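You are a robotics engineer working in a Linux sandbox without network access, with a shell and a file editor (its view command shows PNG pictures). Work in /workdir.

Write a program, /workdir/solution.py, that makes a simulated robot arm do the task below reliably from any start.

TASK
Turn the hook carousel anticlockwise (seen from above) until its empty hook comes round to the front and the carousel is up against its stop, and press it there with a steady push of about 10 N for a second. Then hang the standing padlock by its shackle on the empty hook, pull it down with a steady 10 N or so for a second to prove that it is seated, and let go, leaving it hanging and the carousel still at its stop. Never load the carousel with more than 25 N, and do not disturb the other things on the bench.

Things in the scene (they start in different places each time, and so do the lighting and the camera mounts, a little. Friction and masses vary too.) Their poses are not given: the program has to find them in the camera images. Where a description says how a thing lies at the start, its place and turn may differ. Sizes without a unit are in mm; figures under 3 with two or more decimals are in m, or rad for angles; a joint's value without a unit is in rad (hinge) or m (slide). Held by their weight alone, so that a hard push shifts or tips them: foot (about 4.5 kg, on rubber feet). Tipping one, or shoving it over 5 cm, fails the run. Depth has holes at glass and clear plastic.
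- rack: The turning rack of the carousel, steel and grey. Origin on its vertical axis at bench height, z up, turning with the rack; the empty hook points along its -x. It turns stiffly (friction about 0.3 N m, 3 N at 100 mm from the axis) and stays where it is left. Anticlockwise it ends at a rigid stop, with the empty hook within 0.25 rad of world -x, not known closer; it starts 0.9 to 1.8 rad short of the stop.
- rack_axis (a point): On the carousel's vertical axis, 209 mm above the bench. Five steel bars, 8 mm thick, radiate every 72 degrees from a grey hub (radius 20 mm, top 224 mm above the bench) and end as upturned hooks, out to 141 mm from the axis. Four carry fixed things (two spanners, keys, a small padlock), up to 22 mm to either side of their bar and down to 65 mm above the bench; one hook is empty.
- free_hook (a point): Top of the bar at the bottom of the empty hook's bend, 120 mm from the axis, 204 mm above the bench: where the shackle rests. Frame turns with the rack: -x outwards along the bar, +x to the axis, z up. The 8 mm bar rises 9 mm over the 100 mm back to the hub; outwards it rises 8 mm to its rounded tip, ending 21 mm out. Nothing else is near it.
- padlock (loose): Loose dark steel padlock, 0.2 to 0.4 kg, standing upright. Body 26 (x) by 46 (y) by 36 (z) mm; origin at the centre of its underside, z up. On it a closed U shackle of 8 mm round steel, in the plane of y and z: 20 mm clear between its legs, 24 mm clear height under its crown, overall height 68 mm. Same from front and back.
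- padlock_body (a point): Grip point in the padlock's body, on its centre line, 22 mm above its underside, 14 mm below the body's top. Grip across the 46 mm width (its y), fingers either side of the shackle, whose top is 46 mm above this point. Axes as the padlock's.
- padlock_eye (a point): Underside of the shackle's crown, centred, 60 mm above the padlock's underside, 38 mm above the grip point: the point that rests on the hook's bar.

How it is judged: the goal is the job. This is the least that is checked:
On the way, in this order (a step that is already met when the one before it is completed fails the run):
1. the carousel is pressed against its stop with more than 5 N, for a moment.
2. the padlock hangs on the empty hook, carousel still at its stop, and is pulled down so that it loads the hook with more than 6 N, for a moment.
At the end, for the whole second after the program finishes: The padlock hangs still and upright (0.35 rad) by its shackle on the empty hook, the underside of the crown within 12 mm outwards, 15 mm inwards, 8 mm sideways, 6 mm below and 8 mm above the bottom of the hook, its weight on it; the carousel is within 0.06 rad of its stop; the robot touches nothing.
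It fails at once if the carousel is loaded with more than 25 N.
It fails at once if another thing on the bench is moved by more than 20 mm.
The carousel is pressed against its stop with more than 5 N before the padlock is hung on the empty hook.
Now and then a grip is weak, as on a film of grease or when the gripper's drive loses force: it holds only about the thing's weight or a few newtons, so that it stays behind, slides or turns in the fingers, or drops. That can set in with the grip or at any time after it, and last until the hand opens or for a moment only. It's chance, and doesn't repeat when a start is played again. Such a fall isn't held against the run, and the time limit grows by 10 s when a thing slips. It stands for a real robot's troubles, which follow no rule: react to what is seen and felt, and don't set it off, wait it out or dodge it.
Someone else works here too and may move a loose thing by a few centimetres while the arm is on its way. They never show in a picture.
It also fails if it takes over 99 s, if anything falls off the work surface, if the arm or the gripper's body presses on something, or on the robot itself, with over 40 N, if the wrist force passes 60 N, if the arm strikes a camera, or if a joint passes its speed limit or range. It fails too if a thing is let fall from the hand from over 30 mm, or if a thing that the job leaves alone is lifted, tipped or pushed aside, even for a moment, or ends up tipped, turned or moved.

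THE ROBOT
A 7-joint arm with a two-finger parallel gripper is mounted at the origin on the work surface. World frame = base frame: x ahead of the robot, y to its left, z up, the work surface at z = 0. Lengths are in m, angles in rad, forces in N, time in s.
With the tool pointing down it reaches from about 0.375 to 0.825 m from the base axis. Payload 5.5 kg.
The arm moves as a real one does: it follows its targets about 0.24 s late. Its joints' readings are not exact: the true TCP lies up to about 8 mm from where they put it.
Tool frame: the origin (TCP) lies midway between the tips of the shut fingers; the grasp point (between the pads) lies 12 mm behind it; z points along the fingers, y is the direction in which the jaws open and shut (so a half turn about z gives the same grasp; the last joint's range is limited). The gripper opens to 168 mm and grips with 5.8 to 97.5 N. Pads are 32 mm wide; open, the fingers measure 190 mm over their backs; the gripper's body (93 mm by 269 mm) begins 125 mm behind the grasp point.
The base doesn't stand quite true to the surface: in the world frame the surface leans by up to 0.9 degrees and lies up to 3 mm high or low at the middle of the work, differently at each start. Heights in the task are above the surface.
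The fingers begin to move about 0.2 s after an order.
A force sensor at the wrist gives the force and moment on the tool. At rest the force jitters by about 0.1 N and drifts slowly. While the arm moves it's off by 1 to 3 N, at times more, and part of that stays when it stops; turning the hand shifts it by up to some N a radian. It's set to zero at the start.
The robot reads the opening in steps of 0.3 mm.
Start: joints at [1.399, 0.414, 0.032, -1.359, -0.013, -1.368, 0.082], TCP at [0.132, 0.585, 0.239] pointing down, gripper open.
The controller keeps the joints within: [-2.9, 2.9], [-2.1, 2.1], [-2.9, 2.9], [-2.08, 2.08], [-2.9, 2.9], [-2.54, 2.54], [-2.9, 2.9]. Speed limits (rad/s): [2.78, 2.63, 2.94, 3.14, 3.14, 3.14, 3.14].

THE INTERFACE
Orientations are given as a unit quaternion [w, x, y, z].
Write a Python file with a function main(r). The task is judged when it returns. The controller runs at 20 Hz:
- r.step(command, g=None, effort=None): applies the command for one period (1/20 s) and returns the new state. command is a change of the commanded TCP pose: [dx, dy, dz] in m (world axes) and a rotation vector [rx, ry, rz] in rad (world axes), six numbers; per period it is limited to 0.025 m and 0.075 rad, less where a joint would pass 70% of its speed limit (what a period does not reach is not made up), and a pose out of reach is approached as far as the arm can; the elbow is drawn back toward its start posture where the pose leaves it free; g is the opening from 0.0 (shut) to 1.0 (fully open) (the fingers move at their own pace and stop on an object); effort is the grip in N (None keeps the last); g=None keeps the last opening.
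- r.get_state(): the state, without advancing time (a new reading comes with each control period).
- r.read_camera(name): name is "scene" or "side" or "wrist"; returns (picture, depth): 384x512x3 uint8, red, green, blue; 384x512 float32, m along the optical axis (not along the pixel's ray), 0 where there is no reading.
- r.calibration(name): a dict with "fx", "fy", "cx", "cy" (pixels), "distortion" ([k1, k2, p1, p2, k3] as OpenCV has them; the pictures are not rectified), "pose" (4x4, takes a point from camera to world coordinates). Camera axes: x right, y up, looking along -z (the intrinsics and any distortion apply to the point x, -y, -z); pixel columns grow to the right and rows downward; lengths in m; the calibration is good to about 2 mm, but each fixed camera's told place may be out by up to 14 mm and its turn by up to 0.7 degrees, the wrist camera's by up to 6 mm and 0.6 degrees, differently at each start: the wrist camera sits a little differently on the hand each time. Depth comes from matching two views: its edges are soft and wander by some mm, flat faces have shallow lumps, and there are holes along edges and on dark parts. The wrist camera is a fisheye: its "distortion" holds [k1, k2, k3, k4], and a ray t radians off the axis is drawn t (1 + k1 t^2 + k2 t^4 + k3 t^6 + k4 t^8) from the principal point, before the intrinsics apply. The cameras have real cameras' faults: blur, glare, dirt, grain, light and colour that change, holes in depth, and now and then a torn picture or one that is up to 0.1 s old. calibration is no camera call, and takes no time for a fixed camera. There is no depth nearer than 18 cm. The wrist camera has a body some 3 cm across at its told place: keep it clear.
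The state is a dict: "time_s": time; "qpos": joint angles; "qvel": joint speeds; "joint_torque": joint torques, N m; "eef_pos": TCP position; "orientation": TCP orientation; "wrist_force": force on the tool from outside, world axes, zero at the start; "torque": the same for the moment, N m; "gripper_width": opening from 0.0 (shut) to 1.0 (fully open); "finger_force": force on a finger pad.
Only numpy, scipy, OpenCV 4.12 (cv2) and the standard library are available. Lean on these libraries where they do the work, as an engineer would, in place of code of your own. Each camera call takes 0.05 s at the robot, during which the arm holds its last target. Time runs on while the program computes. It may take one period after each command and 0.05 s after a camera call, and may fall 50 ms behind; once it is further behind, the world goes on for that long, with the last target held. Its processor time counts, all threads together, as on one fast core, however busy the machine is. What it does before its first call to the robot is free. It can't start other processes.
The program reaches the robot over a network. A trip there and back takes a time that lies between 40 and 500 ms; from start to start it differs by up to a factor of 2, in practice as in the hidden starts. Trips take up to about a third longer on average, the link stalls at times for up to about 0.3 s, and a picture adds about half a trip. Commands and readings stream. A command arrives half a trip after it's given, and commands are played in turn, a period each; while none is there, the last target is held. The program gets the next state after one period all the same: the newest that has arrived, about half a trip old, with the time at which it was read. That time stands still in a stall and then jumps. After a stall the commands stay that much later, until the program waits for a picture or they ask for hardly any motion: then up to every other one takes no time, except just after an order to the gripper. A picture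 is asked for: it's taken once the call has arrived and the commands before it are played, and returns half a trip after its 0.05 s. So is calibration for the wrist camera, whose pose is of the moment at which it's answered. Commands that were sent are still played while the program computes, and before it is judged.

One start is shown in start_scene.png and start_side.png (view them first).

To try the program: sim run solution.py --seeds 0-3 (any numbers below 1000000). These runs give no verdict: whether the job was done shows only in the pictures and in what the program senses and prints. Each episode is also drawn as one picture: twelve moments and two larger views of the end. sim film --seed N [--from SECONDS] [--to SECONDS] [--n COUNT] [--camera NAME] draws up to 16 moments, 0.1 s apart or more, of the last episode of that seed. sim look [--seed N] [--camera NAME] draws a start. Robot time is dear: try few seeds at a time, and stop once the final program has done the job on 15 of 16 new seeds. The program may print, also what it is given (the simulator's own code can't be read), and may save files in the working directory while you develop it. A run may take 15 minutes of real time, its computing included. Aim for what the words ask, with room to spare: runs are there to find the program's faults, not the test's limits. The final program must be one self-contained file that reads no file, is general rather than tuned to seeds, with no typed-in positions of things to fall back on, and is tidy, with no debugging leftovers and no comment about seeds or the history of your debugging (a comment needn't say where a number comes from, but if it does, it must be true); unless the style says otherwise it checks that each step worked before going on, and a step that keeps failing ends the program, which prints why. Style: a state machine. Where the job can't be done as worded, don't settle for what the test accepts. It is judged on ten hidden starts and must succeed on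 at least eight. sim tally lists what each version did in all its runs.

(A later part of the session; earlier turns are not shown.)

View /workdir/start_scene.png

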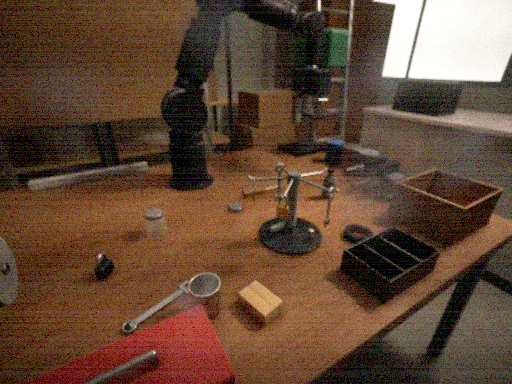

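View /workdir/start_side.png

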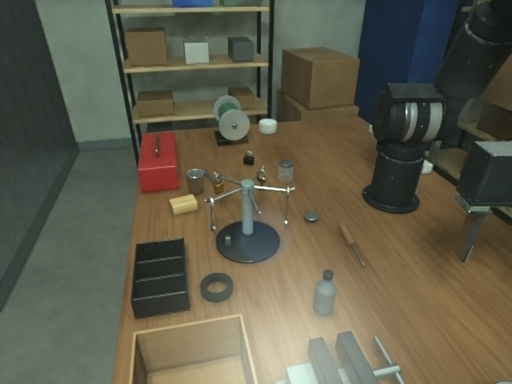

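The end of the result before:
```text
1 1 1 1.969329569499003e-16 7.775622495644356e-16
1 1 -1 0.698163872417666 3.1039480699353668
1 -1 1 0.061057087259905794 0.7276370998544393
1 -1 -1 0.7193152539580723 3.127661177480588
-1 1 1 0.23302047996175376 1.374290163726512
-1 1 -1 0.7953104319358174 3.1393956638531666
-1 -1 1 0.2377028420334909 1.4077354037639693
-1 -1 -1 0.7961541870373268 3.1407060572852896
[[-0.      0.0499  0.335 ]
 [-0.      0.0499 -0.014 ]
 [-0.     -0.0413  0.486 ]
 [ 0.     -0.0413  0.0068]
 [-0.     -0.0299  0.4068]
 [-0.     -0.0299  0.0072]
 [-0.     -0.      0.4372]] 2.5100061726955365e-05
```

```bash
cd /workdir; cp solution.py v2.py; cat > solution.py <<'E'
"""Turn the hook carousel to its stop, press it there, and hang the padlock on the empty hook.

A fixed camera gives the carousel's rough place. All fine measuring is done with the wrist camera,
which is first calibrated on the fingers, so that hook, padlock and hand share one frame.
Lengths are in m, angles in rad, forces in N; poses are 4x4 matrices.
"""
from collections import Counter, deque
from dataclasses import dataclass
from itertools import product

import cv2
import numpy as np
from scipy import ndimage
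from scipy.optimize import least_squares
from scipy.spatial.transform import Rotation

DT = 0.05
UP = np.array([0.0, 0.0, 1.0])

# Arm: each joint's axis and the offset that follows it, fitted to joint and TCP readings.
JOINT_AXES = np.array([UP, (0, 1, 0), UP, (0, -1, 0), UP, (0, -1, 0), UP])
LINKS = np.array([(0, 0, 0.335), (0, 0.0998, 0.472), (0, -0.0826, 0), (0, 0, 0.4136),
                  (0, -0.0598, 0), (0, 0, 0.4444), (0, 0, 0)])
USABLE_JOINT_RANGE = np.array([2.6, 1.9, 2.6, 2.0, 2.4, 2.3, 2.55])

# Gripper, in the tool frame.
STROKE = 0.168
PAD_HALF, PAD_LENGTH, FINGER_THICKNESS = 0.016, 0.045, 0.011
GRASP_BACK = 0.012
BODY_HALF, BODY_BACK = (0.0465, 0.1345), 0.137
SOFT_GRIP, FIRM_GRIP = 5.8, 70.0

# Carousel; heights are above the bench.
HUB_TOP, HUB_RADIUS, FOOT_RADIUS = 0.224, 0.020, 0.105
HOOK_TOP, HOOK_RADIUS, TIP_RADIUS = 0.204, 0.120, 0.141
HOOK_PITCH = 2 * np.pi / 5
STOP_SPREAD = 0.25
START_SHORT = (0.9, 1.8)

# Padlock, in its own frame.
LOCK_BODY = np.array([0.026, 0.046, 0.036])
LOCK_EYE, LOCK_TOP = 0.060, 0.068
SHACKLE_BEND, SHACKLE_ROD = 0.014, 0.004
THICKNESS, WIDTH = 0, 1  # the axes across which it can be gripped

PUSH_FORCE = PULL_FORCE = 10.0
TRAVEL_HEIGHT = 0.265


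# ---------------------------------------------------------------- geometry

def frame(position=(0, 0, 0), rotation=Rotation.identity()):
    pose = np.eye(4)
    pose[:3, :3], pose[:3, 3] = rotation.as_matrix(), position
    return pose


def apply(pose, points):
    return points @ pose[:3, :3].T + pose[:3, 3]


def seen_from(pose, points):
    return (points - pose[:3, 3]) @ pose[:3, :3]


def rotation_of(pose):
    return Rotation.from_matrix(pose[:3, :3])


def shifted(pose, offset):
    return frame(offset) @ pose


def at_height(pose, z):
    return shifted(pose, (z - pose[2, 3]) * UP)


def backed_off(hand, distance):
    return hand @ frame(-distance * UP)


def hand_down(yaw, lean=0.0):
    """Fingers down, camera side towards `yaw`, wrist leaning to that side by `lean`."""
    return Rotation.from_euler("ZYX", [yaw, lean, np.pi])


def hand_angles(hand):
    """Yaw, lean and roll, unwrapped so that a blend of two never crosses the last joint's limit."""
    yaw, lean, roll = rotation_of(hand).as_euler("ZYX")
    outward = bearing(hand[:3, 3])
    return np.array([outward + wrap(yaw - outward), lean, roll % (2 * np.pi)])


def wrap(angle, period=2 * np.pi):
    return (angle + period / 2) % period - period / 2


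def heading(angle):
    return np.array([np.cos(angle), np.sin(angle), 0.0])


def bearing(vector):
    return np.arctan2(vector[1], vector[0])


def box_distance(points, centre, half):
    q = np.abs(points - centre) - half
    return np.linalg.norm(np.maximum(q, 0), axis=-1) + np.minimum(q.max(axis=-1), 0)


def lock_distance(lock, points):
    """Signed distance of points from the surface of a padlock at the pose `lock`."""
    points = seen_from(lock, points)
    body = box_distance(points, UP * LOCK_BODY[2] / 2, LOCK_BODY / 2)
    x, y, z = np.moveaxis(points, -1, 0)
    above_bend = np.maximum(z - (LOCK_TOP - SHACKLE_ROD - SHACKLE_BEND), 0)
    shackle = np.sqrt(x ** 2 + (np.hypot(y, above_bend) - SHACKLE_BEND) ** 2
                      + np.minimum(z - LOCK_BODY[2], 0) ** 2) - SHACKLE_ROD
    return np.minimum(body, shackle)


def hand_clearance(hand, opening, obstacles):
    """Least gap between the obstacles and the gripper's body, the wrist and the fingers."""
    local = seen_from(hand, obstacles)
    local[:, 1] = np.abs(local[:, 1])
    body = box_distance(local, [0, 0, -BODY_BACK - 0.06], [*BODY_HALF, 0.06])
    wrist = box_distance(local, [0.01, 0, -0.37], [0.075, 0.075, 0.15])
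    fingers = box_distance(local, [0, (opening + FINGER_THICKNESS) / 2, -0.07],
                           [PAD_HALF, FINGER_THICKNESS / 2, 0.07])
    return min(body.min(), wrist.min(), fingers.min() + 0.005)


def reachable(hand):
    """Whether inverse kinematics finds the pose well inside the joint ranges, wrist not straight."""
    outward = bearing(hand[:3, 3])
    q = np.array([outward, 0.5, 0, -1.4, 0, -1.2, outward - hand_angles(hand)[0]])
    goal = rotation_of(hand) * Rotation.from_euler("z", np.pi)
    for _ in range(20):
        turn, tip, axes, origins = np.eye(3), np.zeros(3), [], []
        for axis, link, joint in zip(JOINT_AXES, LINKS, Rotation.from_rotvec(JOINT_AXES * q[:, None]).as_matrix()):
            axes.append(turn @ axis)
            origins.append(tip)
            turn = turn @ joint
            tip = tip + turn @ link
        error = np.r_[hand[:3, 3] - tip, (goal * Rotation.from_matrix(turn).inv()).as_rotvec()]
        if np.abs(error).max() < 0.001:
            return bool(np.all(np.abs(q) < USABLE_JOINT_RANGE) and q[5] < -0.35 and q[3] < -0.3)
        jacobian = np.c_[np.cross(axes, tip - np.array(origins)), axes].T
        jacobian[:, 2] = 0  # the elbow stays up
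        change = np.linalg.lstsq(jacobian, error, rcond=None)[0]
        q += change / max(1, 2 * np.abs(change).max())
    return False


def overhead(position, yaw):
    """A hand pose at travel height, leaning only as far as the arm's inner reach demands."""
    for lean in (0.0, 0.08, 0.16, 0.24):
        hand = frame([*position[:2], TRAVEL_HEIGHT], hand_down(yaw, lean))
        if reachable(hand):
            break
    return hand


# ---------------------------------------------------------------- arm

class Arm:
    """Keeps the commanded pose and streams smooth, guarded motion."""

    def __init__(self, robot):
        self.robot = robot
        self.state = robot.get_state()
        self.target = self.pose
        self.recent = deque([self.state], maxlen=5)

    @property
    def pose(self):
        return frame(self.state["eef_pos"], Rotation.from_quat(self.state["orientation"], scalar_first=True))

    @property
    def time(self):
        return self.state["time_s"]

    @property
    def opening(self):
        return self.state["gripper_width"] * STROKE

    def mean(self, key, count=5):
        return np.mean([state[key] for state in list(self.recent)[-count:]], axis=0)

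    def step(self, target=None, opening=None, effort=None):
        """One control period. Returns whether a new reading arrived."""
        target = self.target if target is None else target
        turn = (rotation_of(target) * rotation_of(self.target).inv()).as_rotvec()
        command = np.r_[target[:3, 3] - self.target[:3, 3], turn]
        before = self.time
        self.state = self.robot.step(command, None if opening is None else opening / STROKE, effort)
        self.target = target
        if self.time > before:
            self.recent.append(self.state)
        return self.time > before

    def advance(self, target=None, opening=None):
        """Like step, but sits out a stall of the link so that no blind commands pile up."""
        fresh = self.step(target, opening)
        while not fresh:
            fresh = self.step()

    def wait(self, seconds):
        end = self.time + seconds
        while self.time < end:
            self.step()

    def settle(self):
        """Waits for rest on the target. If the arm is not there, adopts its pose and returns False."""
        end = self.time + 1.8
        while self.time < end:
            self.advance()
            error = np.linalg.norm(self.state["eef_pos"] - self.target[:3, 3])
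            moved = np.linalg.norm(self.state["eef_pos"] - self.recent[-2]["eef_pos"])
            twist = (rotation_of(self.pose).inv() * rotation_of(self.target)).magnitude()
            if error < 0.0015 and moved < 0.0002 and twist < 0.008:
                return True
        if error > 0.003 or twist > 0.02:
            self.target = self.pose
            return False
        return True

    def move(self, goal, speed=0.3, abort=None):
        """Straight move with a soft start and end. False if `abort` cut it short."""
        start, angles = self.target[:3, 3], hand_angles(self.target)
        shift, turn = goal[:3, 3] - start, hand_angles(goal) - angles
        seconds = 1.35 * max(np.linalg.norm(shift) / speed, np.hypot(turn[0], 2 * turn[1]) / 1.1, 0.2)
        ramp = np.arange(1, int(seconds / DT) + 1)
        pace = np.minimum(np.minimum(ramp, ramp[::-1]), len(ramp) / 4)
        for u in np.cumsum(pace) / pace.sum():
            self.step(frame(start + u * shift, Rotation.from_euler("ZYX", angles + u * turn)))
            if abort and abort():
                return False
        return True

    def travel(self, goal, speed=0.35, abort=None):
        """Up to travel height, across, and straight down to the goal."""
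        for pose in (at_height(self.target, TRAVEL_HEIGHT), at_height(goal, TRAVEL_HEIGHT), goal):
            if np.abs(pose - self.target).max() > 1e-4 and not self.move(pose, speed, abort):
                return False
        return True

    def creep(self, offset, speed, abort):
        """Slow straight move into possible contact. False if `abort` cut it short."""
        count = max(int(np.linalg.norm(offset) / (speed * DT)), 1)
        for _ in range(count):
            self.advance(shifted(self.target, offset / count))
            if abort():
                return False
        return True

    def open_to(self, opening):
        self.step(opening=opening)
        end = self.time + 2.0
        while abs(self.opening - opening) > 0.002 and self.time < end:
            self.step()

    def clamp(self):
        """Shuts the fingers firmly, easing upwards meanwhile so that nothing is forced down."""
        self.step(shifted(self.target, 0.001 * UP), opening=0.0, effort=FIRM_GRIP)
        end = self.time + 1.2
        while self.state["finger_force"] < FIRM_GRIP / 2 and self.time < end:
            self.step(shifted(self.target, 0.0001 * UP))
        self.advance()

    def force_guard(self, limit):
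        """A test that trips once the wrist force differs by `limit` from what it is now."""
        bias = self.mean("wrist_force")
        return lambda: np.linalg.norm(self.mean("wrist_force", 2) - bias) > limit

    def hold_force(self, measure, wanted, tolerance, correct, abort=None):
        """Calls correct(error) each period until measure() has stayed near `wanted` for well over a
        second. Returns the mean force, or None on `abort` or when that takes too long."""
        since, forces, end = self.time, [], self.time + 8.0
        while self.time < end and not (abort and abort()):
            force = measure()
            correct(wanted - force)
            if abs(wanted - force) > tolerance:
                since, forces = self.time, []
            forces.append(force)
            if self.time - since > 1.4:
                return np.mean(forces)
        return None


# ---------------------------------------------------------------- cameras

class View:
    """One picture as points in the world, with their heights above the fitted bench plane."""

    def __init__(self, picture, depth, rays, pose, hand=None):
        self.grey = cv2.cvtColor(picture, cv2.COLOR_RGB2GRAY)
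        self.depth, self.valid, self.hand = depth, depth > 0, hand
        self.eye = pose[:3, 3]
        self.rays = rays[self.valid] @ pose[:3, :3].T
        self.points = self.eye + self.rays * depth[self.valid, None]
        self.plane = self.fit_bench(self.points[::7])
        self.heights = self.height(self.points)

    @staticmethod
    def fit_bench(points):
        points = points[(np.abs(points[:, 2]) < 0.04) & (np.hypot(points[:, 0] - 0.3, points[:, 1]) < 0.7)]
        basis = np.c_[points[:, :2], np.ones(len(points))]
        inliers = np.ones(len(points), bool)
        for tolerance in (0.015, 0.008, 0.005, 0.004, 0.004):
            plane = np.linalg.lstsq(basis[inliers], points[inliers, 2], rcond=None)[0]
            inliers = np.abs(basis @ plane - points[:, 2]) < tolerance
        return plane

    def bench(self, xy):
        return xy[..., :2] @ self.plane[:2] + self.plane[2]

    def height(self, points):
        return points[..., 2] - self.bench(points)

    def range_from(self, xy):
        return np.linalg.norm(self.points[:, :2] - xy[:2], axis=1)

    def not_fingers(self):
        if self.hand is None:
            return np.ones(len(self.points), bool)
        return box_distance(seen_from(self.hand, self.points), [0, 0, -0.05], [0.03, 0.11, 0.065]) > 0

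    def clutter(self):
        """Thinned points of all that stands on the bench, without smeared edges or the fingers."""
        smooth = ndimage.morphological_gradient(self.depth, size=3)[self.valid] < 0.04
        points = self.points[smooth & (self.heights > 0.008) & self.not_fingers()]
        points = points[np.linalg.norm(points, axis=1) < 1.2]
        return points[np.unique(np.floor(points / 0.008) @ [1, 1e3, 1e6], return_index=True)[1]]


class Camera:
    def __init__(self, robot, name):
        self.robot, self.name = robot, name
        calibration = robot.calibration(name)
        self.pose = np.array(calibration["pose"])
        matrix = np.array([[calibration["fx"], 0, calibration["cx"]],
                           [0, calibration["fy"], calibration["cy"]], [0, 0, 1]])
        pixels = np.dstack(np.meshgrid(np.arange(512.0), np.arange(384.0))).reshape(-1, 1, 2)
        model = cv2.fisheye if name == "wrist" else cv2
        flat = model.undistortPoints(pixels, matrix, np.asarray(calibration["distortion"], float))
        flat = np.clip(flat.reshape(384, 512, 2), -20, 20)
        self.rays = np.dstack([flat[..., 0], -flat[..., 1], -np.ones((384, 512))])

    def view(self):
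        return View(*self.robot.read_camera(self.name), self.rays, self.pose)


class WristCamera(Camera):
    def __init__(self, robot, arm):
        super().__init__(robot, "wrist")
        self.arm = arm
        self.mount = np.linalg.inv(arm.pose) @ self.pose

    def view(self):
        """Two pictures from the arm at rest; the first fills the depth holes of the second."""
        _, earlier = self.robot.read_camera(self.name)
        picture, depth = self.robot.read_camera(self.name)
        self.arm.advance()
        hand = self.arm.pose
        return View(picture, np.where(depth > 0, depth, earlier), self.rays, hand @ self.mount, hand)

    def calibrate_on_fingers(self):
        """Shifts the mount so that the wide-open pads appear where they are: their front edges give
        x, their faces y, and the step at their upper ends z."""
        depths = [self.robot.read_camera(self.name)[1] for _ in range(3)]
        points = np.vstack([apply(self.mount, self.rays[d > 0] * d[d > 0, None]) for d in depths])
        levels = np.arange(-0.009, 0.009, 0.0005) - PAD_LENGTH
        fronts, faces, steps = [], [], np.zeros(len(levels))
        for side in (1, -1):
            x, y, z = (points * [1, side, 1]).T
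            finger = (np.abs(y - STROKE / 2) < 0.016) & (np.abs(x) < 0.03) & (z < -0.015)
            if finger.sum() < 300:
                return False
            fronts.append(np.percentile(x[finger], 90))
            face = finger & (x < fronts[-1] - 0.004)
            faces.append(side * np.median(y[face & (z > -0.036)]))
            bands = [[y[face & (np.abs(z - level - offset) < 0.002)] for level in levels]
                     for offset in (-0.002, 0.002)]
            steps += [above.mean() - below.mean() if len(above) and len(below) else 0
                      for above, below in zip(*bands)]
        if abs(faces[0] - faces[1] - STROKE) > 0.005:
            return False
        error = [np.mean(fronts) - PAD_HALF, np.mean(faces), levels[steps.argmax()] + PAD_LENGTH]
        self.mount = shifted(self.mount, -np.array(error))
        return True


# ---------------------------------------------------------------- seeing the carousel

@dataclass
class Rack:
    base: np.ndarray    # the axis at bench height
    slope: np.ndarray   # of the bench
    angles: np.ndarray  # world bearings of the five hooks
    loads: np.ndarray   # per hook, how many points show something hanging on it
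    seen: np.ndarray    # per hook, whether its end is in view

    def point(self, angle, radius, height):
        out = radius * heading(angle)
        return self.base + out + UP * (height + out[:2] @ self.slope)

    def index(self, angle):
        return np.abs(wrap(self.angles - angle)).argmin()

    def outline(self, empty):
        """Points on the column, the bars, and whatever may hang on all hooks but the empty one."""
        bar = [(r, 0, HOOK_TOP + 0.008) for r in np.linspace(0, TIP_RADIUS, 15)]
        column = [(HUB_RADIUS, 0, z) for z in np.linspace(0.02, HUB_TOP, 11)]
        load = list(product((0.110, 0.130), (-0.022, 0, 0.022), np.linspace(0.065, 0.215, 11)))
        return np.array([self.point(angle, r, z) + side * heading(angle + np.pi / 2)
                         for k, angle in enumerate(self.angles)
                         for r, side, z in bar + column + ([] if k == self.index(empty) else load)])

    def hides(self, view):
        """Which of the view's points belong to the carousel."""
        radii = view.range_from(self.base)
        foot = (radii < FOOT_RADIUS + 0.005) & (view.heights < 0.032 - 0.14 * radii)
        return foot | (radii < 0.06) | ((radii < TIP_RADIUS + 0.02) & (view.heights > 0.07))


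def find_hub_roughly(view):
    """The place in reach with most points at all heights of the carousel's column and hub."""
    edges = [np.arange(0.3, 0.95, 0.005), np.arange(-0.45, 0.45, 0.005)]
    layers = []
    for low, high in ((0.07, 0.13), (0.13, 0.19), (0.19, 0.235)):
        counts = np.histogram2d(*view.points[(view.heights > low) & (view.heights < high), :2].T, edges)[0]
        layers.append(ndimage.gaussian_filter(counts, 3))
    score = layers[2] * np.sqrt((layers[0] + 0.01) * (layers[1] + 0.01))
    i, j = np.unravel_index(score.argmax(), score.shape)
    return np.array([edges[0][i], edges[1][j]]) if layers[2][i, j] > 0.03 else None


def fit_rack(view, guess):
    """Fits hub and bars to a wrist view from above; None if they are not there."""
    near = (view.range_from(guess) < 0.22) & (view.heights > 0.06)
    points, heights = view.points[near], view.heights[near]
    flat = points[:, 0] + 1j * points[:, 1]
    top = np.abs(heights - HUB_TOP) < 0.007
    centre = complex(*guess)
    for radius in (0.07, 0.04, 0.024, 0.024, 0.024):
        hub = top & (np.abs(flat - centre) < radius)
        if hub.sum() < 60:
            return None
        centre = flat[hub].mean()
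    radii = np.abs(flat - centre)
    bars = flat[(np.abs(heights - HOOK_TOP) < 0.012) & (radii > 0.03) & (radii < 0.105)]
    crown = points[top & (radii < 0.014), 2]
    if len(bars) < 100 or len(crown) < 20:
        return None

    def off_bar(x):
        arms = bars - complex(x[0], x[1])
        return np.abs(arms) * np.sin(wrap(np.angle(arms) - x[2], HOOK_PITCH))

    first = np.angle(np.exp(5j * np.angle(bars - centre)).sum()) / 5
    fit = least_squares(off_bar, [centre.real, centre.imag, first], loss="soft_l1", f_scale=0.002)
    axis = complex(*fit.x[:2])
    if np.median(np.abs(fit.fun)) > 0.004 or abs(axis - centre) > 0.005:
        return None
    angles = (fit.x[2] + HOOK_PITCH * np.arange(5)) % (2 * np.pi)

    # Depth smears behind a bare bar too, so a load is something on a ray that passes beside the bar.
    eye, eye_height = complex(*view.eye[:2]), view.height(view.eye)
    at_bar_height = eye + (flat - eye) * (eye_height - HOOK_TOP) / (eye_height - heights)
    local, ray = ((p - axis) * np.exp(-1j * angles)[:, None] for p in (flat, at_bar_height))
    end = (np.abs(local - HOOK_RADIUS) < 0.022) & (heights > 0.1) & (heights < 0.23)
    loads = (end & (np.abs(ray.imag) > 0.007)).sum(axis=1)
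    base = np.r_[fit.x[:2], np.median(crown) - HUB_TOP]
    return Rack(base, view.plane[:2], angles, loads, end.sum(axis=1) > 20)


# ---------------------------------------------------------------- seeing the padlock

@dataclass
class Posture:
    """A way the padlock can rest on the bench."""
    turn: Rotation  # from standing
    top: float      # height of the body
    outline: tuple  # narrow and wide extent from above


STANDING = Posture(Rotation.identity(), LOCK_BODY[2], (0.028, 0.048))
POSTURES = (STANDING,
            Posture(Rotation.from_euler("y", np.pi / 2), LOCK_BODY[0], (0.045, 0.052)),
            Posture(Rotation.from_euler("YZ", [np.pi / 2, np.pi / 2]), LOCK_BODY[1], (0.028, 0.062)))


def clusters(points, cell):
    """Masks of the groups of points that touch one another as seen from above."""
    if not len(points):
        return []
    index = tuple(((points[:, :2] - points[:, :2].min(axis=0)) / cell).astype(int).T + 1)
    grid = np.zeros(np.max(index, axis=1) + 2, bool)
    grid[index] = True
    labels = ndimage.label(ndimage.binary_dilation(grid), np.ones((3, 3)))[0][index]
    return [labels == label for label in np.flatnonzero(np.bincount(labels) >= 10)]


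def find_lock_candidates(view, rack, postures):
    """Small dark things in reach that are about the padlock's size, as (misfit, x, y)."""
    reach, grey = view.range_from(np.zeros(2)), view.grey[view.valid]
    raised = (view.heights > 0.016) & (view.heights < 0.16) & (reach > 0.25) & (reach < 0.85) & ~rack.hides(view)
    bench = np.flatnonzero(np.abs(view.heights) < 0.006)[::3]
    points, heights, found = view.points[raised], view.heights[raised], []
    for member in clusters(points, 0.006):
        centre = np.median(points[member, :2], axis=0)
        extent = np.sqrt(12 * np.abs(np.linalg.eigvalsh(np.cov(points[member, :2].T))))
        around = bench[np.linalg.norm(view.points[bench, :2] - centre, axis=1) < 0.08]
        if len(around) < 10:
            continue
        brightness = np.median(grey[raised][member]) / max(np.median(grey[around]), 1)
        misfit = min(np.linalg.norm([(np.median(heights[member]) - posture.top) / 0.006,
                                     *(extent - posture.outline) / 0.011, max(brightness - 0.45, 0) / 0.2])
                     for posture in postures)
        if misfit < 4:
            found.append((misfit, *centre))
    return found


def fit_resting_lock(view, rack, guess):
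    """Pose of the padlock on the bench near `guess`, or None. The model has to pass through the
    points seen on it and stay out of the rays that reached the bench beside it."""
    raised = (view.range_from(guess) < 0.11) & (view.heights > 0.011) & (view.heights < 0.075)
    nearby = view.points[raised & ~rack.hides(view) & view.not_fingers()]
    blobs = [nearby[member] for member in clusters(nearby, 0.004) if member.sum() > 30]
    blobs.sort(key=lambda blob: np.linalg.norm(blob[:, :2].mean(axis=0) - guess[:2]))
    for points in blobs[:3]:
        centre = points[:, :2].mean(axis=0)
        free = np.flatnonzero((view.range_from(centre) < 0.05) & (view.heights < 0.005))
        free = free[::len(free) // 300 + 1]
        slant = view.rays[free] / view.rays[free, 2:]
        free_space = view.points[free, None] + slant[:, None] * np.arange(0.01, 0.05, 0.01)[:, None]

        def pose(x, posture):
            middle = [x[0], x[1], view.bench(x) + posture.top / 2]
            return frame(middle, Rotation.from_euler("z", x[2]) * posture.turn) @ frame(-UP * LOCK_BODY[2] / 2)

        def misfit(x, posture):
            lock = pose(x, posture)
            return np.r_[lock_distance(lock, points), np.minimum(lock_distance(lock, free_space).min(axis=1), 0)]

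        fits = []
        for posture in POSTURES:
            start = min((np.r_[centre, yaw] for yaw in np.arange(0, 2 * np.pi, np.pi / 8)),
                        key=lambda x: np.abs(misfit(x, posture)).sum())
            fit = least_squares(misfit, start, args=(posture,), loss="soft_l1", f_scale=0.002,
                                x_scale=[1, 1, 50], max_nfev=20)
            fits.append((np.abs(fit.fun).sum() / len(points), pose(fit.x, posture)))
        error, lock = min(fits, key=lambda fit: fit[0])
        print("lockfit", len(points), [round(f[0] * 1000, 1) for f in fits], lock[:3, 3].round(4), lock[:3, 2].round(2), lock[:3, 1].round(2))
        if error < 0.0045:
            return lock
    return None


@dataclass
class Hold:
    """How the padlock sits between the jaws."""
    across: int   # its axis that lies along the jaws
    x: float      # the middle of the body's top, in the tool frame
    z: float
    pitch: float  # the lean of the hand at which it is upright

    @classmethod
    def of(cls, hand, lock, across):
        x, _, z = seen_from(hand, apply(lock, LOCK_BODY[2] * UP))
        up = lock[:3, 2] @ hand[:3, :3]
        return cls(across, x, z, np.arctan2(-up[0], -up[2]))

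    @property
    def pose(self):
        turn = Rotation.from_euler("YXZ", [self.pitch, np.pi, 0 if self.across == WIDTH else np.pi / 2])
        return frame([self.x, 0, self.z], turn) @ frame(-LOCK_BODY[2] * UP)

    @property
    def width(self):
        return LOCK_BODY[self.across]

    @property
    def clear_opening(self):
        return self.width + 0.04

    def moved_from(self, other):
        return np.linalg.norm(apply(self.pose, LOCK_EYE * UP) - apply(other.pose, LOCK_EYE * UP))


def fit_held_lock(view, expected, on_hook=False):
    """The padlock between the jaws, wherever it has slid or turned to; None if it is not seen."""
    points = seen_from(view.hand, view.points[view.heights > 0.005])
    aside = np.abs(points[:, 1])
    points = points[(aside < expected.width / 2 - 0.004) & (aside > (0.007 if on_hook else 0))
                    & (np.hypot(points[:, 0], points[:, 2] + 0.02) < 0.05)]
    if len(points) < 50:
        return None
    fits = []
    for slide, turn in ((0, 0), (0.012, 0), (0.005, 0.6), (0.005, -0.6), (0.01, 1.2), (0.01, -1.2)):
        fits.append(least_squares(lambda x: lock_distance(Hold(expected.across, *x).pose, points),
                                  [expected.x, expected.z + slide, expected.pitch + turn],
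                                  loss="cauchy", f_scale=0.0015, x_scale=[1, 1, 50], max_nfev=25))
        best = min(fits, key=lambda fit: fit.cost)
        agreement = np.mean(np.abs(best.fun) < 0.002)
        if agreement > 0.85:
            break
    print("held", len(points), np.round([expected.x, expected.z, expected.pitch], 4), best.x.round(4), round(agreement, 2))
    return Hold(expected.across, *best.x) if agreement > 0.65 else None


def lock_hangs(view, rack, hook):
    """Whether the top of the padlock's body shows under the hook, level with where it would hang."""
    local = seen_from(frame(rack.point(hook, HOOK_RADIUS, HOOK_TOP - LOCK_EYE + LOCK_BODY[2]),
                            Rotation.from_euler("z", hook)), view.points)
    body_top = np.all(np.abs(local) < [0.025, 0.028, 0.008], axis=1)
    print("hangs", (body_top & (local[:, 1] > 0.007)).sum(), (body_top & (local[:, 1] < -0.007)).sum())
    return all((body_top & (side * local[:, 1] > 0.007)).sum() > 8 for side in (1, -1))


# ---------------------------------------------------------------- the job

class StepFailed(Exception):
    """A step did not work; the job goes on from the state `resume`."""

    def __init__(self, reason, resume):
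        super().__init__(reason)
        self.resume = resume


class Job:
    """The state machine. Each state is a method that returns the next one, or None at the end."""

    ATTEMPTS = 4
    PUSH_HEIGHT, PUSH_OPENING = 0.186, 0.034
    APPROACH = 0.09
    # The padlock's way onto the hook, as (distance from the axis, height of its underside).
    WAITING, BEFORE_TIP, PAST_TIP, OVER_SEAT = (0.180, 0.157), (0.153, 0.157), (0.134, 0.157), (0.118, 0.149)
    SEATED = (0.118, HOOK_TOP - LOCK_EYE)

    def __init__(self, robot):
        self.robot = robot
        self.arm = Arm(robot)
        self.wrist = WristCamera(robot, self.arm)
        self.fixed_views = []
        self.hub_guess = None
        self.rack = None
        self.hook = None         # world bearing of the empty hook
        self.stop = None         # the same with the carousel at its stop
        self.push_radius = 0.095
        self.candidates = []     # places where the padlock may be
        self.postures = [STANDING]
        self.lookouts = []
        self.clutter = np.empty((0, 3))
        self.lock = None         # the padlock's pose on the bench
        self.home = None         # where it first stood, which is known to be free
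        self.hold = None
        self.weight = None
        self.empty_force = None  # wrist force just before gripping
        self.hang_force = None   # wrist force at the hook, carrying the padlock freely

    def run(self):
        state, failures = self.calibrate, Counter()
        while state:
            name = state.__name__
            print(f"{self.arm.time:5.1f} s  {name}")
            try:
                state = state()
            except StepFailed as failure:
                failures[name] += 1
                if failures[name] >= self.ATTEMPTS:
                    print(f"Giving up, {name} keeps failing: {failure}.")
                    return
                print(f"         failed: {failure}")
                state = failure.resume
        print("Done: the padlock hangs on the empty hook, with the carousel at its stop.")

    # ---- finding the carousel

    def calibrate(self):
        if not self.wrist.calibrate_on_fingers():
            raise StepFailed("the wrist camera does not see the fingers", self.calibrate)
        return self.locate_carousel

    def locate_carousel(self):
        self.fixed_views = [Camera(self.robot, name).view() for name in ("scene", "side")]
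        guesses = [hub for hub in map(find_hub_roughly, self.fixed_views) if hub is not None]
        if not guesses:
            raise StepFailed("no carousel in the fixed cameras", self.locate_carousel)
        # If the first camera's guess has been tried in vain, the second gets its turn.
        self.hub_guess = guesses[0 if self.hub_guess is None else -1]
        return self.find_empty_hook

    def survey(self, side, retry, distance=0.16):
        """Measures the carousel from above, standing off towards the bearing `side`."""
        self.arm.travel(overhead(self.hub_guess + distance * heading(side)[:2], side - np.pi))
        self.arm.settle()
        for _ in range(3):
            view = self.wrist.view()
            rack = fit_rack(view, self.hub_guess)
            if rack:
                self.rack, self.hub_guess = rack, rack.base[:2]
                if self.hook is not None:
                    self.hook = rack.angles[rack.index(self.hook)]
                print("rack", rack.base.round(4), rack.angles.round(3), rack.loads, rack.seen)
                return view
        raise StepFailed("no carousel under the wrist camera", retry)

    def find_empty_hook(self):
        view = self.survey(np.pi, self.locate_carousel)
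        rack, margin = self.rack, STOP_SPREAD + 0.1
        short = np.pi - rack.angles
        possible = np.flatnonzero((short > START_SHORT[0] - margin) & (short < START_SHORT[1] + margin))
        best, *others = sorted(possible, key=lambda k: rack.loads[k])
        if not rack.seen[best] or rack.loads[best] > 8 or any(rack.loads[k] < 10 and rack.seen[k] for k in others):
            raise StepFailed("cannot tell which hook is empty", self.find_empty_hook)
        self.hook = rack.angles[best]
        for seen in (view, *self.fixed_views):
            self.candidates += find_lock_candidates(seen, rack, self.postures)
        self.lookouts = [0.38 * heading(angle) for angle in (-0.7, 0.7)]
        return self.straddle_bar

    # ---- turning it

    def astride(self, angle, height=PUSH_HEIGHT, ahead=0.0):
        """Hand pose with a finger on either side of the bar at `angle`, moved `ahead` across it."""
        spot = self.rack.point(angle, self.push_radius, height) + ahead * heading(angle + np.pi / 2)
        return frame(spot, hand_down(angle - np.pi))

    def leave_bar(self):
        self.arm.move(self.astride(self.hook), speed=0.04)
        self.arm.move(at_height(self.arm.target, TRAVEL_HEIGHT), speed=0.15)
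        self.arm.step(opening=STROKE, effort=FIRM_GRIP)

    def finger_push(self):
        """The finger reading is the mean of both pads, and only one of them pushes."""
        return 2 * self.arm.mean("finger_force", 2)

    def straddle_bar(self):
        arm = self.arm
        arm.step(opening=self.PUSH_OPENING, effort=SOFT_GRIP)
        arm.travel(self.astride(self.hook, 0.235))
        arm.settle()
        guard = arm.force_guard(6.0)
        if not (arm.move(self.astride(self.hook), 0.05, guard) and arm.settle()) or guard():
            self.survey(np.pi, self.straddle_bar)
            raise StepFailed("the fingers met something above the bar", self.straddle_bar)
        return self.turn_to_stop

    def turn_to_stop(self):
        """One pad pushes the bar round. At the weakest grip that finger gives way at about 12 N,
        so the stop is met softly however late the arm reacts."""
        arm, angle, rate = self.arm, self.hook, 0.0
        gap = self.PUSH_OPENING / 2 - 0.004
        guard = arm.force_guard(17.0)
        arm.move(self.astride(angle, ahead=gap - 0.002), speed=0.04)
        while self.finger_push() < 8.5 and not guard() and angle < np.pi + STOP_SPREAD + 0.2:
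            rate = min(rate + 0.06, np.interp(np.pi - STOP_SPREAD - angle, [0, 0.2], [0.11, 0.5]))
            angle += rate * DT
            arm.advance(self.astride(angle, ahead=gap))
        reached = bearing(arm.state["eef_pos"] - self.rack.base) % (2 * np.pi)
        self.hook = reached - np.arctan2(gap + (arm.opening - self.PUSH_OPENING) / 2, self.push_radius)
        arm.step(self.astride(self.hook, ahead=gap), opening=self.PUSH_OPENING + 0.010)
        if abs(self.hook - np.pi) > STOP_SPREAD + 0.1:
            self.leave_bar()
            self.survey(np.pi, self.straddle_bar)
            raise StepFailed("the carousel did not stop near the front", self.straddle_bar)
        return self.press_stop

    def press_stop(self):
        """The arm stands still and the finger, free of the joints' friction, makes the push."""
        arm = self.arm
        arm.wait(0.6)
        arm.settle()
        opening = arm.opening

        def close_in(error):
            nonlocal opening
            if error < 0:
                opening = max(opening, arm.opening - 0.0003)
            opening -= 4e-5 * error
            arm.advance(opening=opening)

        force = arm.hold_force(self.finger_push, PUSH_FORCE, 1.2, close_in, lambda: arm.opening < 0.02)
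        arm.step(opening=self.PUSH_OPENING + 0.010)
        self.leave_bar()
        if force is None:
            self.survey(np.pi, self.straddle_bar)
            raise StepFailed("no steady push on the stop", self.straddle_bar)
        print(f"         pressed with {force:.1f} N")
        return self.check_stop

    def check_stop(self):
        pressed = self.hook
        view = self.survey(self.hook, self.check_stop)
        if abs(self.hook - pressed) > 0.1:
            raise StepFailed("the hook is not where it was pressed", self.straddle_bar)
        self.stop = self.hook
        if lock_hangs(view, self.rack, self.hook):
            return self.regrip_on_hook
        self.candidates += find_lock_candidates(view, self.rack, self.postures)
        self.clutter = view.clutter()
        print(np.round(sorted(self.candidates)[:5], 3).tolist())
        return self.find_padlock

    # ---- fetching the padlock

    def look_down_at(self, spot):
        yaw = bearing(spot)
        self.arm.travel(overhead(spot[:2] - 0.06 * heading(yaw)[:2], yaw))
        self.arm.settle()
        view = self.wrist.view()
        elsewhere = np.linalg.norm(self.clutter[:, :2] - spot[:2], axis=1) > 0.08
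        self.clutter = np.vstack([self.clutter[elsewhere], view.clutter()])
        return view

    def find_padlock(self):
        self.arm.step(opening=STROKE)
        while self.lookouts and min(self.candidates, default=(np.inf,))[0] > 2:
            self.candidates += find_lock_candidates(self.look_down_at(self.lookouts.pop()), self.rack, self.postures)
        if not self.candidates:
            raise StepFailed("no padlock in sight", self.check_stop)
        spot = np.array(min(self.candidates)[1:])
        view = self.look_down_at(spot)
        self.lock = fit_resting_lock(view, self.rack, spot)
        self.candidates = [c for c in self.candidates if np.linalg.norm(c[1:] - spot) > 0.04]
        if self.lock is None:
            raise StepFailed("the thing looked at is not the padlock", self.find_padlock)
        if self.home is None:
            self.home = self.lock[:3, 3]
        self.clutter = self.clutter[lock_distance(self.lock, self.clutter) > 0.018]
        return self.grasp_padlock

    def look_again(self, spot):
        """The state that finds the padlock afresh, standing or toppled, near `spot`."""
        self.candidates, self.postures = [(0.0, *spot[:2])], POSTURES
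        return self.find_padlock

    def obstacles(self, spot):
        points = np.vstack([self.rack.outline(self.hook), self.clutter])
        return points[np.linalg.norm(points - spot, axis=1) < 0.55]

    def room_for(self, hand, opening, obstacles):
        """Least clearance on the way down to `hand`; negative if that way is out of reach."""
        ready = backed_off(hand, self.APPROACH)
        way = [backed_off(hand, back) for back in np.linspace(0, self.APPROACH, 4)]
        way += [at_height(ready, z) for z in np.arange(ready[2, 3] + 0.04, TRAVEL_HEIGHT, 0.04)]
        gap = np.inf
        for pose in way:
            gap = min(gap, hand_clearance(pose, opening, obstacles))
            if gap <= 0:
                return gap
        return gap if all(map(reachable, (hand, ready, at_height(ready, TRAVEL_HEIGHT)))) else -1.0

    def holding(self, place, hold=None):
        """Hand pose that holds the padlock upright at a place on its way onto the hook."""
        lock = frame(self.rack.point(self.hook, *place), Rotation.from_euler("z", self.hook - np.pi))
        return lock @ np.linalg.inv((hold or self.hold).pose)

    def can_hang(self, hold):
        if hold.across != WIDTH or not -0.3 < hold.pitch < 0.7 or hold.z > -0.008:
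            return False
        seated, hub = self.holding(self.SEATED, hold), self.rack.point(self.hook, HUB_RADIUS, HUB_TOP)
        return (hand_clearance(seated, hold.width, np.array([hub, self.rack.base + HUB_TOP * UP])) > 0.006
                and reachable(self.holding(self.WAITING, hold)) and reachable(seated))

    def grip_pose(self, lock, yaw, lean):
        """Pads on the padlock's body, their lowest corner kept off the bench."""
        rotation = hand_down(yaw, lean)
        tip = apply(lock, 0.024 * UP) + rotation.apply(GRASP_BACK * UP)
        bench = apply(lock, UP * LOCK_BODY[2] / 2)[2] - np.abs(lock[2, :3]) @ LOCK_BODY / 2
        tip[2] = max(tip[2], bench + 0.005 + PAD_HALF * abs(np.sin(lean)))
        return frame(tip, rotation)

    def plan_grasp(self):
        """The most upright grip that has room, if possible one with which the padlock can be hung.
        Returns the axis gripped across and the hand's yaw and lean, or None."""
        lock, obstacles, plans = self.lock, self.obstacles(self.lock[:3, 3]), []
        for across, flip, lean in product((WIDTH, THICKNESS), (1, -1), np.radians(range(-54, 55, 9))):
            if abs(lock[2, across]) < 0.5:
                yaw = bearing(lock[:3, across]) + flip * np.pi / 2
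                hand = self.grip_pose(lock, yaw, lean)
                hold = Hold.of(hand, lock, across)
                cost = abs(hold.pitch) + 0.05 * abs(wrap(yaw - bearing(lock[:3, 3]))) + (across != WIDTH)
                if abs(hold.pitch) < 1.9:
                    plans.append((cost, hand, hold, (across, yaw, lean)))
        plans.sort(key=lambda plan: plan[0])
        for must_hang, margin in ((True, 0.016), (True, 0.008), (False, 0.016), (False, 0.006)):
            for _, hand, hold, grasp in plans:
                if ((not must_hang or self.can_hang(hold))
                        and self.room_for(hand, hold.clear_opening, obstacles) > margin):
                    print("grasp", np.round(grasp, 2), must_hang, self.room_for(hand, hold.clear_opening, obstacles))
                    return grasp
        return None

    def grasp_padlock(self):
        arm, grasp = self.arm, self.plan_grasp()
        if grasp is None:
            raise StepFailed("no room for the gripper at the padlock", self.look_again(self.lock[:3, 3]))
        across, yaw, lean = grasp
        hand = self.grip_pose(self.lock, yaw, lean)
        opening = Hold.of(hand, self.lock, across).clear_opening
        arm.step(opening=opening)
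        arm.travel(backed_off(hand, self.APPROACH))
        arm.settle()

        planned, self.lock = self.lock, fit_resting_lock(self.wrist.view(), self.rack, self.lock[:3, 3])
        if self.lock is None:
            raise StepFailed("lost sight of the padlock", self.look_again(planned[:3, 3]))
        turned = wrap(bearing(self.lock[:3, across]) - bearing(planned[:3, across]), np.pi)
        if (np.linalg.norm(self.lock[:3, 3] - planned[:3, 3]) > 0.012 or abs(turned) > 0.3
                or self.lock[:3, 2] @ planned[:3, 2] < 0.9 or abs(self.lock[2, across]) > 0.5):
            self.clutter = self.clutter[lock_distance(self.lock, self.clutter) > 0.018]
            raise StepFailed("the padlock is not where it was", self.grasp_padlock)
        hand = self.grip_pose(self.lock, yaw + turned, lean)
        if self.room_for(hand, opening, self.obstacles(hand[:3, 3])) < 0.005:
            raise StepFailed("too little room for the planned grip", self.grasp_padlock)

        guard = arm.force_guard(7.0)
        arm.move(backed_off(hand, self.APPROACH - 0.015))
        if not (arm.move(hand, 0.08, guard) and arm.settle()) or guard():
            arm.move(backed_off(hand, self.APPROACH))
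            raise StepFailed("the hand met something on the way down", self.look_again(self.lock[:3, 3]))
        self.empty_force = arm.mean("wrist_force")
        self.hold = Hold.of(hand, self.lock, across)
        arm.clamp()
        return self.lift_padlock

    def grip_lost(self):
        return abs(self.arm.opening - self.hold.width) > 0.004

    def lift_padlock(self):
        arm, start, hold = self.arm, self.arm.target, None
        if not self.grip_lost():
            arm.move(shifted(start, 0.008 * UP), speed=0.04)
            arm.settle()
            hold = fit_held_lock(self.wrist.view(), self.hold)
        if hold is None or self.grip_lost() or hold.moved_from(self.hold) > 0.007:
            arm.open_to(self.hold.clear_opening)
            arm.move(backed_off(start, self.APPROACH), speed=0.15)
            raise StepFailed("the padlock did not come up with the hand", self.look_again(self.lock[:3, 3]))
        self.hold = hold
        self.weight = np.clip((self.empty_force - arm.mean("wrist_force"))[2], 2.0, 4.0)
        if not arm.move(backed_off(start, self.APPROACH), 0.15, self.grip_lost):
            raise self.slipped_out()
        return self.carry_padlock if self.can_hang(hold) else self.put_down

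    def carry_padlock(self):
        front = overhead(self.rack.point(self.hook, 0.19, 0), self.hook - np.pi)
        if not self.arm.travel(front, 0.22, self.grip_lost):
            raise self.slipped_out()
        return self.aim_at_hook

    # ---- hanging it

    def aim_at_hook(self):
        view = self.survey(self.hook, self.aim_at_hook, distance=0.19)
        if self.grip_lost():
            raise self.slipped_out()
        hold = fit_held_lock(view, self.hold)
        if hold is None:
            raise StepFailed("cannot make out the padlock in the fingers", self.aim_at_hook)
        self.hold = hold
        if not self.can_hang(hold):
            raise StepFailed("the padlock has slipped too far in the fingers", self.put_down)
        return self.thread_shackle

    def thread_shackle(self):
        arm = self.arm
        if not (arm.move(self.holding(self.WAITING), 0.15, self.grip_lost)
                and arm.move(self.holding(self.BEFORE_TIP), 0.05, self.grip_lost)):
            raise self.slipped_out()
        arm.settle()
        arm.wait(0.2)
        self.hang_force = arm.mean("wrist_force")

        def creep_to(place, limit):
            def disturbed():
                return np.linalg.norm(arm.mean("wrist_force", 2) - self.hang_force) > limit or self.grip_lost()
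            return arm.creep(self.holding(place)[:3, 3] - arm.target[:3, 3], 0.006, disturbed)

        if not creep_to(self.PAST_TIP, 3.0):
            arm.move(self.holding(self.BEFORE_TIP), 0.03, self.grip_lost)
            if not arm.move(self.holding(self.WAITING), 0.05, self.grip_lost):
                raise self.slipped_out()
            raise StepFailed("the padlock met the hook's tip", self.aim_at_hook)
        if not creep_to(self.OVER_SEAT, 2.2):
            raise StepFailed("the padlock came down on the hook early", self.let_hang)
        return self.pull_padlock

    def pull_padlock(self):
        """The joints' friction makes backing off slow, so the force is approached from below."""
        arm = self.arm
        seat = self.holding(self.SEATED)[2, 3]

        def hook_load():
            return (arm.mean("wrist_force", 2) - self.hang_force)[2]

        def sliding():
            return arm.pose[2, 3] < seat - 0.006 or self.grip_lost()

        def lower(error):
            rate = min(1.1e-4 * error, 0.001) if error > 0 else max(1.5e-3 * min(error + 1.5, 0), -0.01)
            arm.advance(shifted(arm.target, -UP * rate * DT))

        arm.creep(-0.012 * UP, 0.0013, lambda: hook_load() > 1.5 or sliding())
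        print("seat at", round(arm.pose[2, 3] - seat, 4))
        force = arm.hold_force(lambda: hook_load() - self.weight, PULL_FORCE, 2.0, lower, sliding)
        if force is None:
            raise StepFailed("no steady pull; the grip may be sliding", self.let_hang)
        print(f"         pulled with {force:.1f} N", arm.mean("wrist_force") - self.hang_force)
        return self.release_padlock

    def let_go(self):
        self.arm.open_to(self.hold.clear_opening)
        self.arm.move(at_height(self.arm.target, TRAVEL_HEIGHT), speed=0.12)

    def release_padlock(self):
        self.let_go()
        return self.check_result

    def check_result(self):
        view = self.survey(self.hook, self.check_result)
        if not lock_hangs(view, self.rack, self.hook):
            raise StepFailed("the padlock is not on the hook", self.find_fallen)
        if self.hook < self.stop - 0.03:
            self.push_radius = 0.075
            raise StepFailed("the carousel has left its stop", self.straddle_bar)
        self.arm.wait(2.0)  # for any swing to die down
        return None

    # ---- recovering from a slip

    def slipped_out(self):
        return StepFailed("the padlock slipped out of the fingers", self.find_fallen)

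    def let_hang(self):
        self.let_go()
        hangs = lock_hangs(self.survey(self.hook, self.let_hang), self.rack, self.hook)
        return self.regrip_on_hook if hangs else self.find_fallen

    def regrip_on_hook(self):
        """Takes hold of the hanging padlock afresh and lifts it just off its seat."""
        arm = self.arm
        holds = (Hold(WIDTH, -0.012 * np.sin(lean), -0.012 - 0.012 * np.cos(lean), lean) for lean in (0, 0.15, 0.3))
        self.hold = next(filter(self.can_hang, holds), self.hold)
        hand = self.holding((HOOK_RADIUS, self.SEATED[1]))
        arm.open_to(self.hold.clear_opening)
        arm.travel(shifted(hand, 0.07 * UP))
        guard = arm.force_guard(7.0)
        if not (arm.move(hand, 0.07, guard) and arm.settle()) or guard():
            raise StepFailed("the hand met something at the hook", self.let_hang)
        self.empty_force = arm.mean("wrist_force")
        arm.clamp()
        arm.move(shifted(hand, 0.005 * UP), speed=0.01)
        arm.settle()
        hold = None if self.grip_lost() else fit_held_lock(self.wrist.view(), self.hold, on_hook=True)
        self.hang_force = arm.mean("wrist_force")
        if hold is None or (self.empty_force - self.hang_force)[2] < self.weight / 2:
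            raise StepFailed("no fresh grip on the hanging padlock", self.let_hang)
        self.hold = hold
        guard = arm.force_guard(2.2)
        arm.creep(self.holding(self.OVER_SEAT)[:3, 3] - arm.target[:3, 3], 0.004, guard)
        return self.pull_padlock

    def find_fallen(self):
        """Looks for the padlock around the place where the hand lost it."""
        lost_at = self.arm.pose[:3, 3]
        self.arm.open_to(self.hold.clear_opening)
        self.arm.travel(at_height(self.arm.target, TRAVEL_HEIGHT))
        self.arm.step(opening=STROKE)
        if np.linalg.norm(lost_at[:2] - self.hub_guess) < 0.18:
            if lock_hangs(self.survey(self.hook, self.find_fallen), self.rack, self.hook):
                return self.regrip_on_hook
        self.postures = POSTURES
        found = find_lock_candidates(self.look_down_at(lost_at), self.rack, self.postures)
        self.candidates = [(misfit + 10 * np.linalg.norm(lost_at[:2] - [x, y]), x, y) for misfit, x, y in found]
        print(np.round(sorted(self.candidates)[:5], 3).tolist())
        self.lookouts = [lost_at + 0.1 * heading(bearing(lost_at) + side) for side in (-2.0, 2.0)]
        return self.find_padlock

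    def plan_placing(self):
        """Hand pose that sets the padlock down near where it first stood: upright if the hand can
        lean that far, else lying so that the next grip can lean towards its shackle."""
        hold, obstacles = self.hold, self.obstacles(self.home)
        stand = abs(hold.pitch) < 1.15
        lean = np.clip(hold.pitch, -0.94, 0.94) if stand else hold.pitch - np.sign(hold.pitch) * np.pi / 2
        corners = np.array(list(product((-0.5, 0.5), (-0.5, 0.5), (0, 1)))) * LOCK_BODY
        away = heading(bearing(self.home - self.rack.base))
        turns = sorted(np.linspace(-2.4, 2.4, 13), key=abs)
        for margin, out, turn in product((0.025, 0.01), (0.04, 0.0, 0.08), turns):
            spot, yaw = self.home + out * away, bearing(self.home) + turn
            hand = frame(rotation=hand_down(yaw, lean))
            body = apply(hand @ hold.pose, corners)
            hand = shifted(hand, spot - [*body[:, :2].mean(axis=0), body[:, 2].min()])
            poses = [hand]
            if not stand:
                poses.append(self.grip_pose(hand @ hold.pose, yaw, -np.sign(hold.pitch) * 0.8))
            if (lock_distance(hand @ hold.pose, obstacles).min() > margin + 0.01
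                    and all(self.room_for(pose, hold.clear_opening, obstacles) > margin for pose in poses)):
                print("place", stand, round(lean, 2), round(turn, 2), spot.round(3))
                return hand
        return None

    def put_down(self):
        """Sets the padlock down, to take it again with a better grip."""
        arm, hand = self.arm, self.plan_placing()
        if hand is None:
            raise StepFailed("no room to set the padlock down", self.put_down)
        above = shifted(hand, 0.012 * UP)
        if not (arm.travel(backed_off(above, self.APPROACH), 0.22, self.grip_lost)
                and arm.move(above, 0.1, self.grip_lost)):
            raise self.slipped_out()
        arm.settle()
        arm.creep(-0.02 * UP, 0.005, arm.force_guard(2.5))
        arm.step(shifted(arm.pose, 0.001 * UP))
        arm.open_to(self.hold.clear_opening)
        arm.move(backed_off(above, self.APPROACH), speed=0.15)
        return self.look_again((hand @ self.hold.pose)[:3, 3])


def main(r):
    Job(r).run()
E
cat > off3.py <<'E'
from off2 import *
import glob,solution as S
for f in sorted(glob.glob('data/r_*.pkl')):
    o=load(f);print('==',f)
    class A: pose=frame(o['s0']['eef_pos'],Rotation.from_quat(o['s0']['orientation'],scalar_first=True))
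    class F:
        k=-1
        def calibration(s,n): return o['cal'][n]
        def read_camera(s,n): s.k+=1;return o['pics'][s.k][1]
    w=WristCamera(F(),A);m0=w.mount.copy();print(w.calibrate_on_fingers(),((m0-w.mount)[:3,3]*1000).round(1),((m0-o['mount'])[:3,3]*1000).round(1))
    o['mount']=w.mount
    sv=Camera(Fake(o['cal']['scene'],o['pics'][3][1]),'scene').view();g=find_hub_roughly(sv)
    def vw(k):
        v,H=view(o,k);v.hand=H;return v
    v=vw(4);rk=fit_rack(v,g);t=time.process_time()
    c=sorted(find_lock_candidates(sv,rk,[STANDING]));print('scene',np.round(c[:3],3).tolist())
    c=sorted(find_lock_candidates(v,rk,[STANDING]));print('wrist',np.round(c[:3],3).tolist(),time.process_time()-t)
    print('all',np.round(sorted(find_lock_candidates(v,rk,POSTURES))[:4],3).tolist())
    if c and c[0][0]<2:
      for k in (5,6,7):
        t=time.process_time();fit_resting_lock(vw(k),rk,np.array(c[0][1:]));print(time.process_time()-t)
      for cc in sorted(find_lock_candidates(v,rk,POSTURES))[1:4]: print('false?',fit_resting_lock(v,rk,np.array(cc[1:])) is not None)
      v=vw(-1);rk=fit_rack(v,g);lock_hangs(v,rk,rk.angles[rk.index(np.pi)]);lock_hangs(vw(5),rk,rk.angles[rk.index(np.pi)])
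t=time.process_time()
for x in(.3,.32,.34,.36,.38,.6,.8,.85): print(x,[reachable(frame([x,0,.169],hand_down(0,l))) for l in(0,.15,.3,-.3)])
print((time.process_time()-t)/32)
E
python3 off3.py
```

```text
== data/r_219452_360.pkl
True [ 3.3 -0.5 -0.5] [ 3.3 -0.5  2. ]
scene [[1.036, 0.621, -0.075], [3.258, 0.416, -0.309]]
wrist [[0.699, 0.424, -0.303]] 0.15568668800000007
all [[0.699, 0.424, -0.303], [3.987, 0.532, -0.151]]
lockfit 81 [np.float64(2.2), np.float64(12.0), np.float64(4.5)] [ 0.4233 -0.3131 -0.0023] [0. 0. 1.] [-0.68 -0.73  0.  ]
0.09777653900000005
lockfit 145 [np.float64(1.7), np.float64(15.9), np.float64(5.8)] [ 0.4217 -0.3133 -0.004 ] [0. 0. 1.] [-0.7  -0.71  0.  ]
0.04975354300000001
lockfit 252 [np.float64(1.0), np.float64(10.9), np.float64(4.6)] [ 0.418  -0.3137 -0.0073] [0. 0. 1.] [-0.72 -0.7   0.  ]
0.05403303999999998
false? False
hangs 24 31
hangs 0 0
== data/r_219452_686.pkl
True [-2.  -0.1 -5.5] [-2. -0. -4.]
scene [[0.895, 0.635, -0.369], [2.526, 0.765, -0.104], [3.2, 0.804, -0.225]]
wrist [[0.658, 0.628, -0.362]] 0.1441631539999999
all [[0.658, 0.628, -0.362]]
lockfit 105 [np.float64(2.1), np.float64(11.7), np.float64(3.9)] [ 0.6264 -0.3695  0.0037] [0. 0. 1.] [-0.78 -0.62  0.  ]
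0.12330012899999998
lockfit 150 [np.float64(1.5), np.float64(15.4), np.float64(5.7)] [ 0.6249 -0.3717  0.0029] [0. 0. 1.] [-0.79 -0.61  0.  ]
0.05623970399999978
lockfit 200 [np.float64(1.1), np.float64(15.5), np.float64(6.3)] [ 0.6249 -0.3714  0.0025] [0. 0. 1.] [-0.81 -0.58  0.  ]
0.055965107000000014
hangs 19 32
hangs 0 0
== data/r_219748_211.pkl
True [-0.4  0.5 -2. ] [-0.4  0.3  3.5]
scene [[0.65, 0.518, -0.286], [3.351, 0.57, 0.132], [3.662, 0.537, 0.033]]
wrist [[0.806, 0.528, -0.278], [2.823, 0.559, 0.041], [3.866, 0.304, 0.201]] 0.17614008199999986
all [[0.806, 0.528, -0.278], [1.686, 0.559, 0.041], [3.543, 0.304, 0.201], [3.61, 0.738, -0.185]]
lockfit 90 [np.float64(1.7), np.float64(9.6), np.float64(4.6)] [ 0.5352 -0.2889  0.0087] [0. 0. 1.] [ 0.98 -0.18  0.  ]
0.07943483999999978
lockfit 144 [np.float64(1.7), np.float64(16.4), np.float64(6.3)] [ 0.53   -0.2951  0.0059] [0. 0. 1.] [-0.98  0.19  0.  ]
0.05464093400000003
lockfit 79 [np.float64(0.9), np.float64(15.0), np.float64(4.9)] [ 0.5277 -0.2946  0.0049] [0. 0. 1.] [-0.96  0.27  0.  ]
0.06245144800000002
false? False
lockfit 112 [np.float64(5.4), np.float64(4.4), np.float64(4.9)] [0.2876 0.1851 0.017 ] [0.73 0.68 0.  ] [-0.68  0.73  0.  ]
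false? True
lockfit 183 [np.float64(12.5), np.float64(23.4), np.float64(12.8)] [ 0.7506 -0.1894  0.009 ] [0. 0. 1.] [-0.96  0.28  0.  ]
false? False
hangs 21 24
hangs 0 0
== data/r_219748_302.pkl
True [-2.7 -3.9 -2. ] [-2.7 -4.   0.3]
scene [[0.504, 0.408, -0.248], [1.818, 0.778, -0.011]]
wrist [] 0.15966691899999974
all []
== data/r_219748_318.pkl
True [-4.2 -6.3  3.5] [-4.2 -6.2  7. ]
scene [[2.647, 0.714, -0.042], [2.697, 0.47, 0.405], [2.834, 0.558, -0.037]]
wrist [[0.351, 0.468, 0.392], [2.631, 0.655, -0.13]] 0.1935891320000005
all [[0.351, 0.468, 0.392], [2.631, 0.655, -0.13]]
lockfit 52 [np.float64(2.2), np.float64(13.1), np.float64(5.3)] [0.4683 0.3981 0.0069] [0. 0. 1.] [0.37 0.93 0.  ]
0.0713424680000001
lockfit 153 [np.float64(1.7), np.float64(15.3), np.float64(5.9)] [0.4672 0.4024 0.0066] [0. 0. 1.] [0.35 0.94 0.  ]
0.06516149000000038
lockfit 189 [np.float64(1.0), np.float64(14.6), np.float64(6.0)] [0.4665 0.4013 0.0055] [0. 0. 1.] [-0.37 -0.93  0.  ]
0.058703123999999995
lockfit 77 [np.float64(5.9), np.float64(20.0), np.float64(8.1)] [ 0.7185 -0.1932  0.0017] [0. 0. 1.] [-0.6 -0.8  0. ]
false? False
hangs 25 31
hangs 0 0
== data/r_219748_64.pkl
True [-1.7 -3.6 -2. ] [-1.7 -3.7 -1. ]
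scene [[1.55, 0.671, 0.14], [2.627, 0.43, 0.321], [3.686, 0.583, 0.07]]
wrist [[1.177, 0.428, 0.306], [3.217, 0.804, 0.243], [3.843, 0.31, 0.267]] 0.17798643499999933
all [[1.177, 0.428, 0.306], [2.118, 0.804, 0.243], [3.502, 0.606, 0.061], [3.843, 0.31, 0.267]]
lockfit 60 [np.float64(1.5), np.float64(9.0), np.float64(3.5)] [0.4247 0.3097 0.008 ] [0. 0. 1.] [-0.41 -0.91  0.  ]
0.09510642100000055
lockfit 147 [np.float64(1.7), np.float64(16.5), np.float64(6.0)] [0.4243 0.3127 0.0071] [0. 0. 1.] [0.45 0.89 0.  ]
0.07300021300000026
lockfit 202 [np.float64(1.3), np.float64(15.5), np.float64(6.0)] [0.4233 0.311  0.006 ] [0. 0. 1.] [0.44 0.9  0.  ]
0.0850171349999993
lockfit 453 [np.float64(27.0), np.float64(31.1), np.float64(24.2)] [0.8232 0.3051 0.0341] [-0.23 -0.97  0.  ] [0. 0. 1.]
lockfit 104 [np.float64(7.6), np.float64(6.6), np.float64(6.1)] [0.7223 0.2743 0.0332] [0.54 0.84 0.  ] [-0. -0.  1.]
false? False
false? False
lockfit 47 [np.float64(4.2), np.float64(2.6), np.float64(3.8)] [0.2835 0.252  0.0182] [0.48 0.88 0.  ] [-0.88  0.48 -0.  ]
false? True
hangs 26 31
hangs 0 0
0.3 [False, False, True, False]
0.32 [False, False, True, False]
0.34 [False, True, True, False]
0.36 [False, True, True, False]
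0.38 [False, True, True, False]
0.6 [True, True, True, True]
0.8 [True, False, False, True]
0.85 [False, False, False, True]
0.0017727802187500197
```

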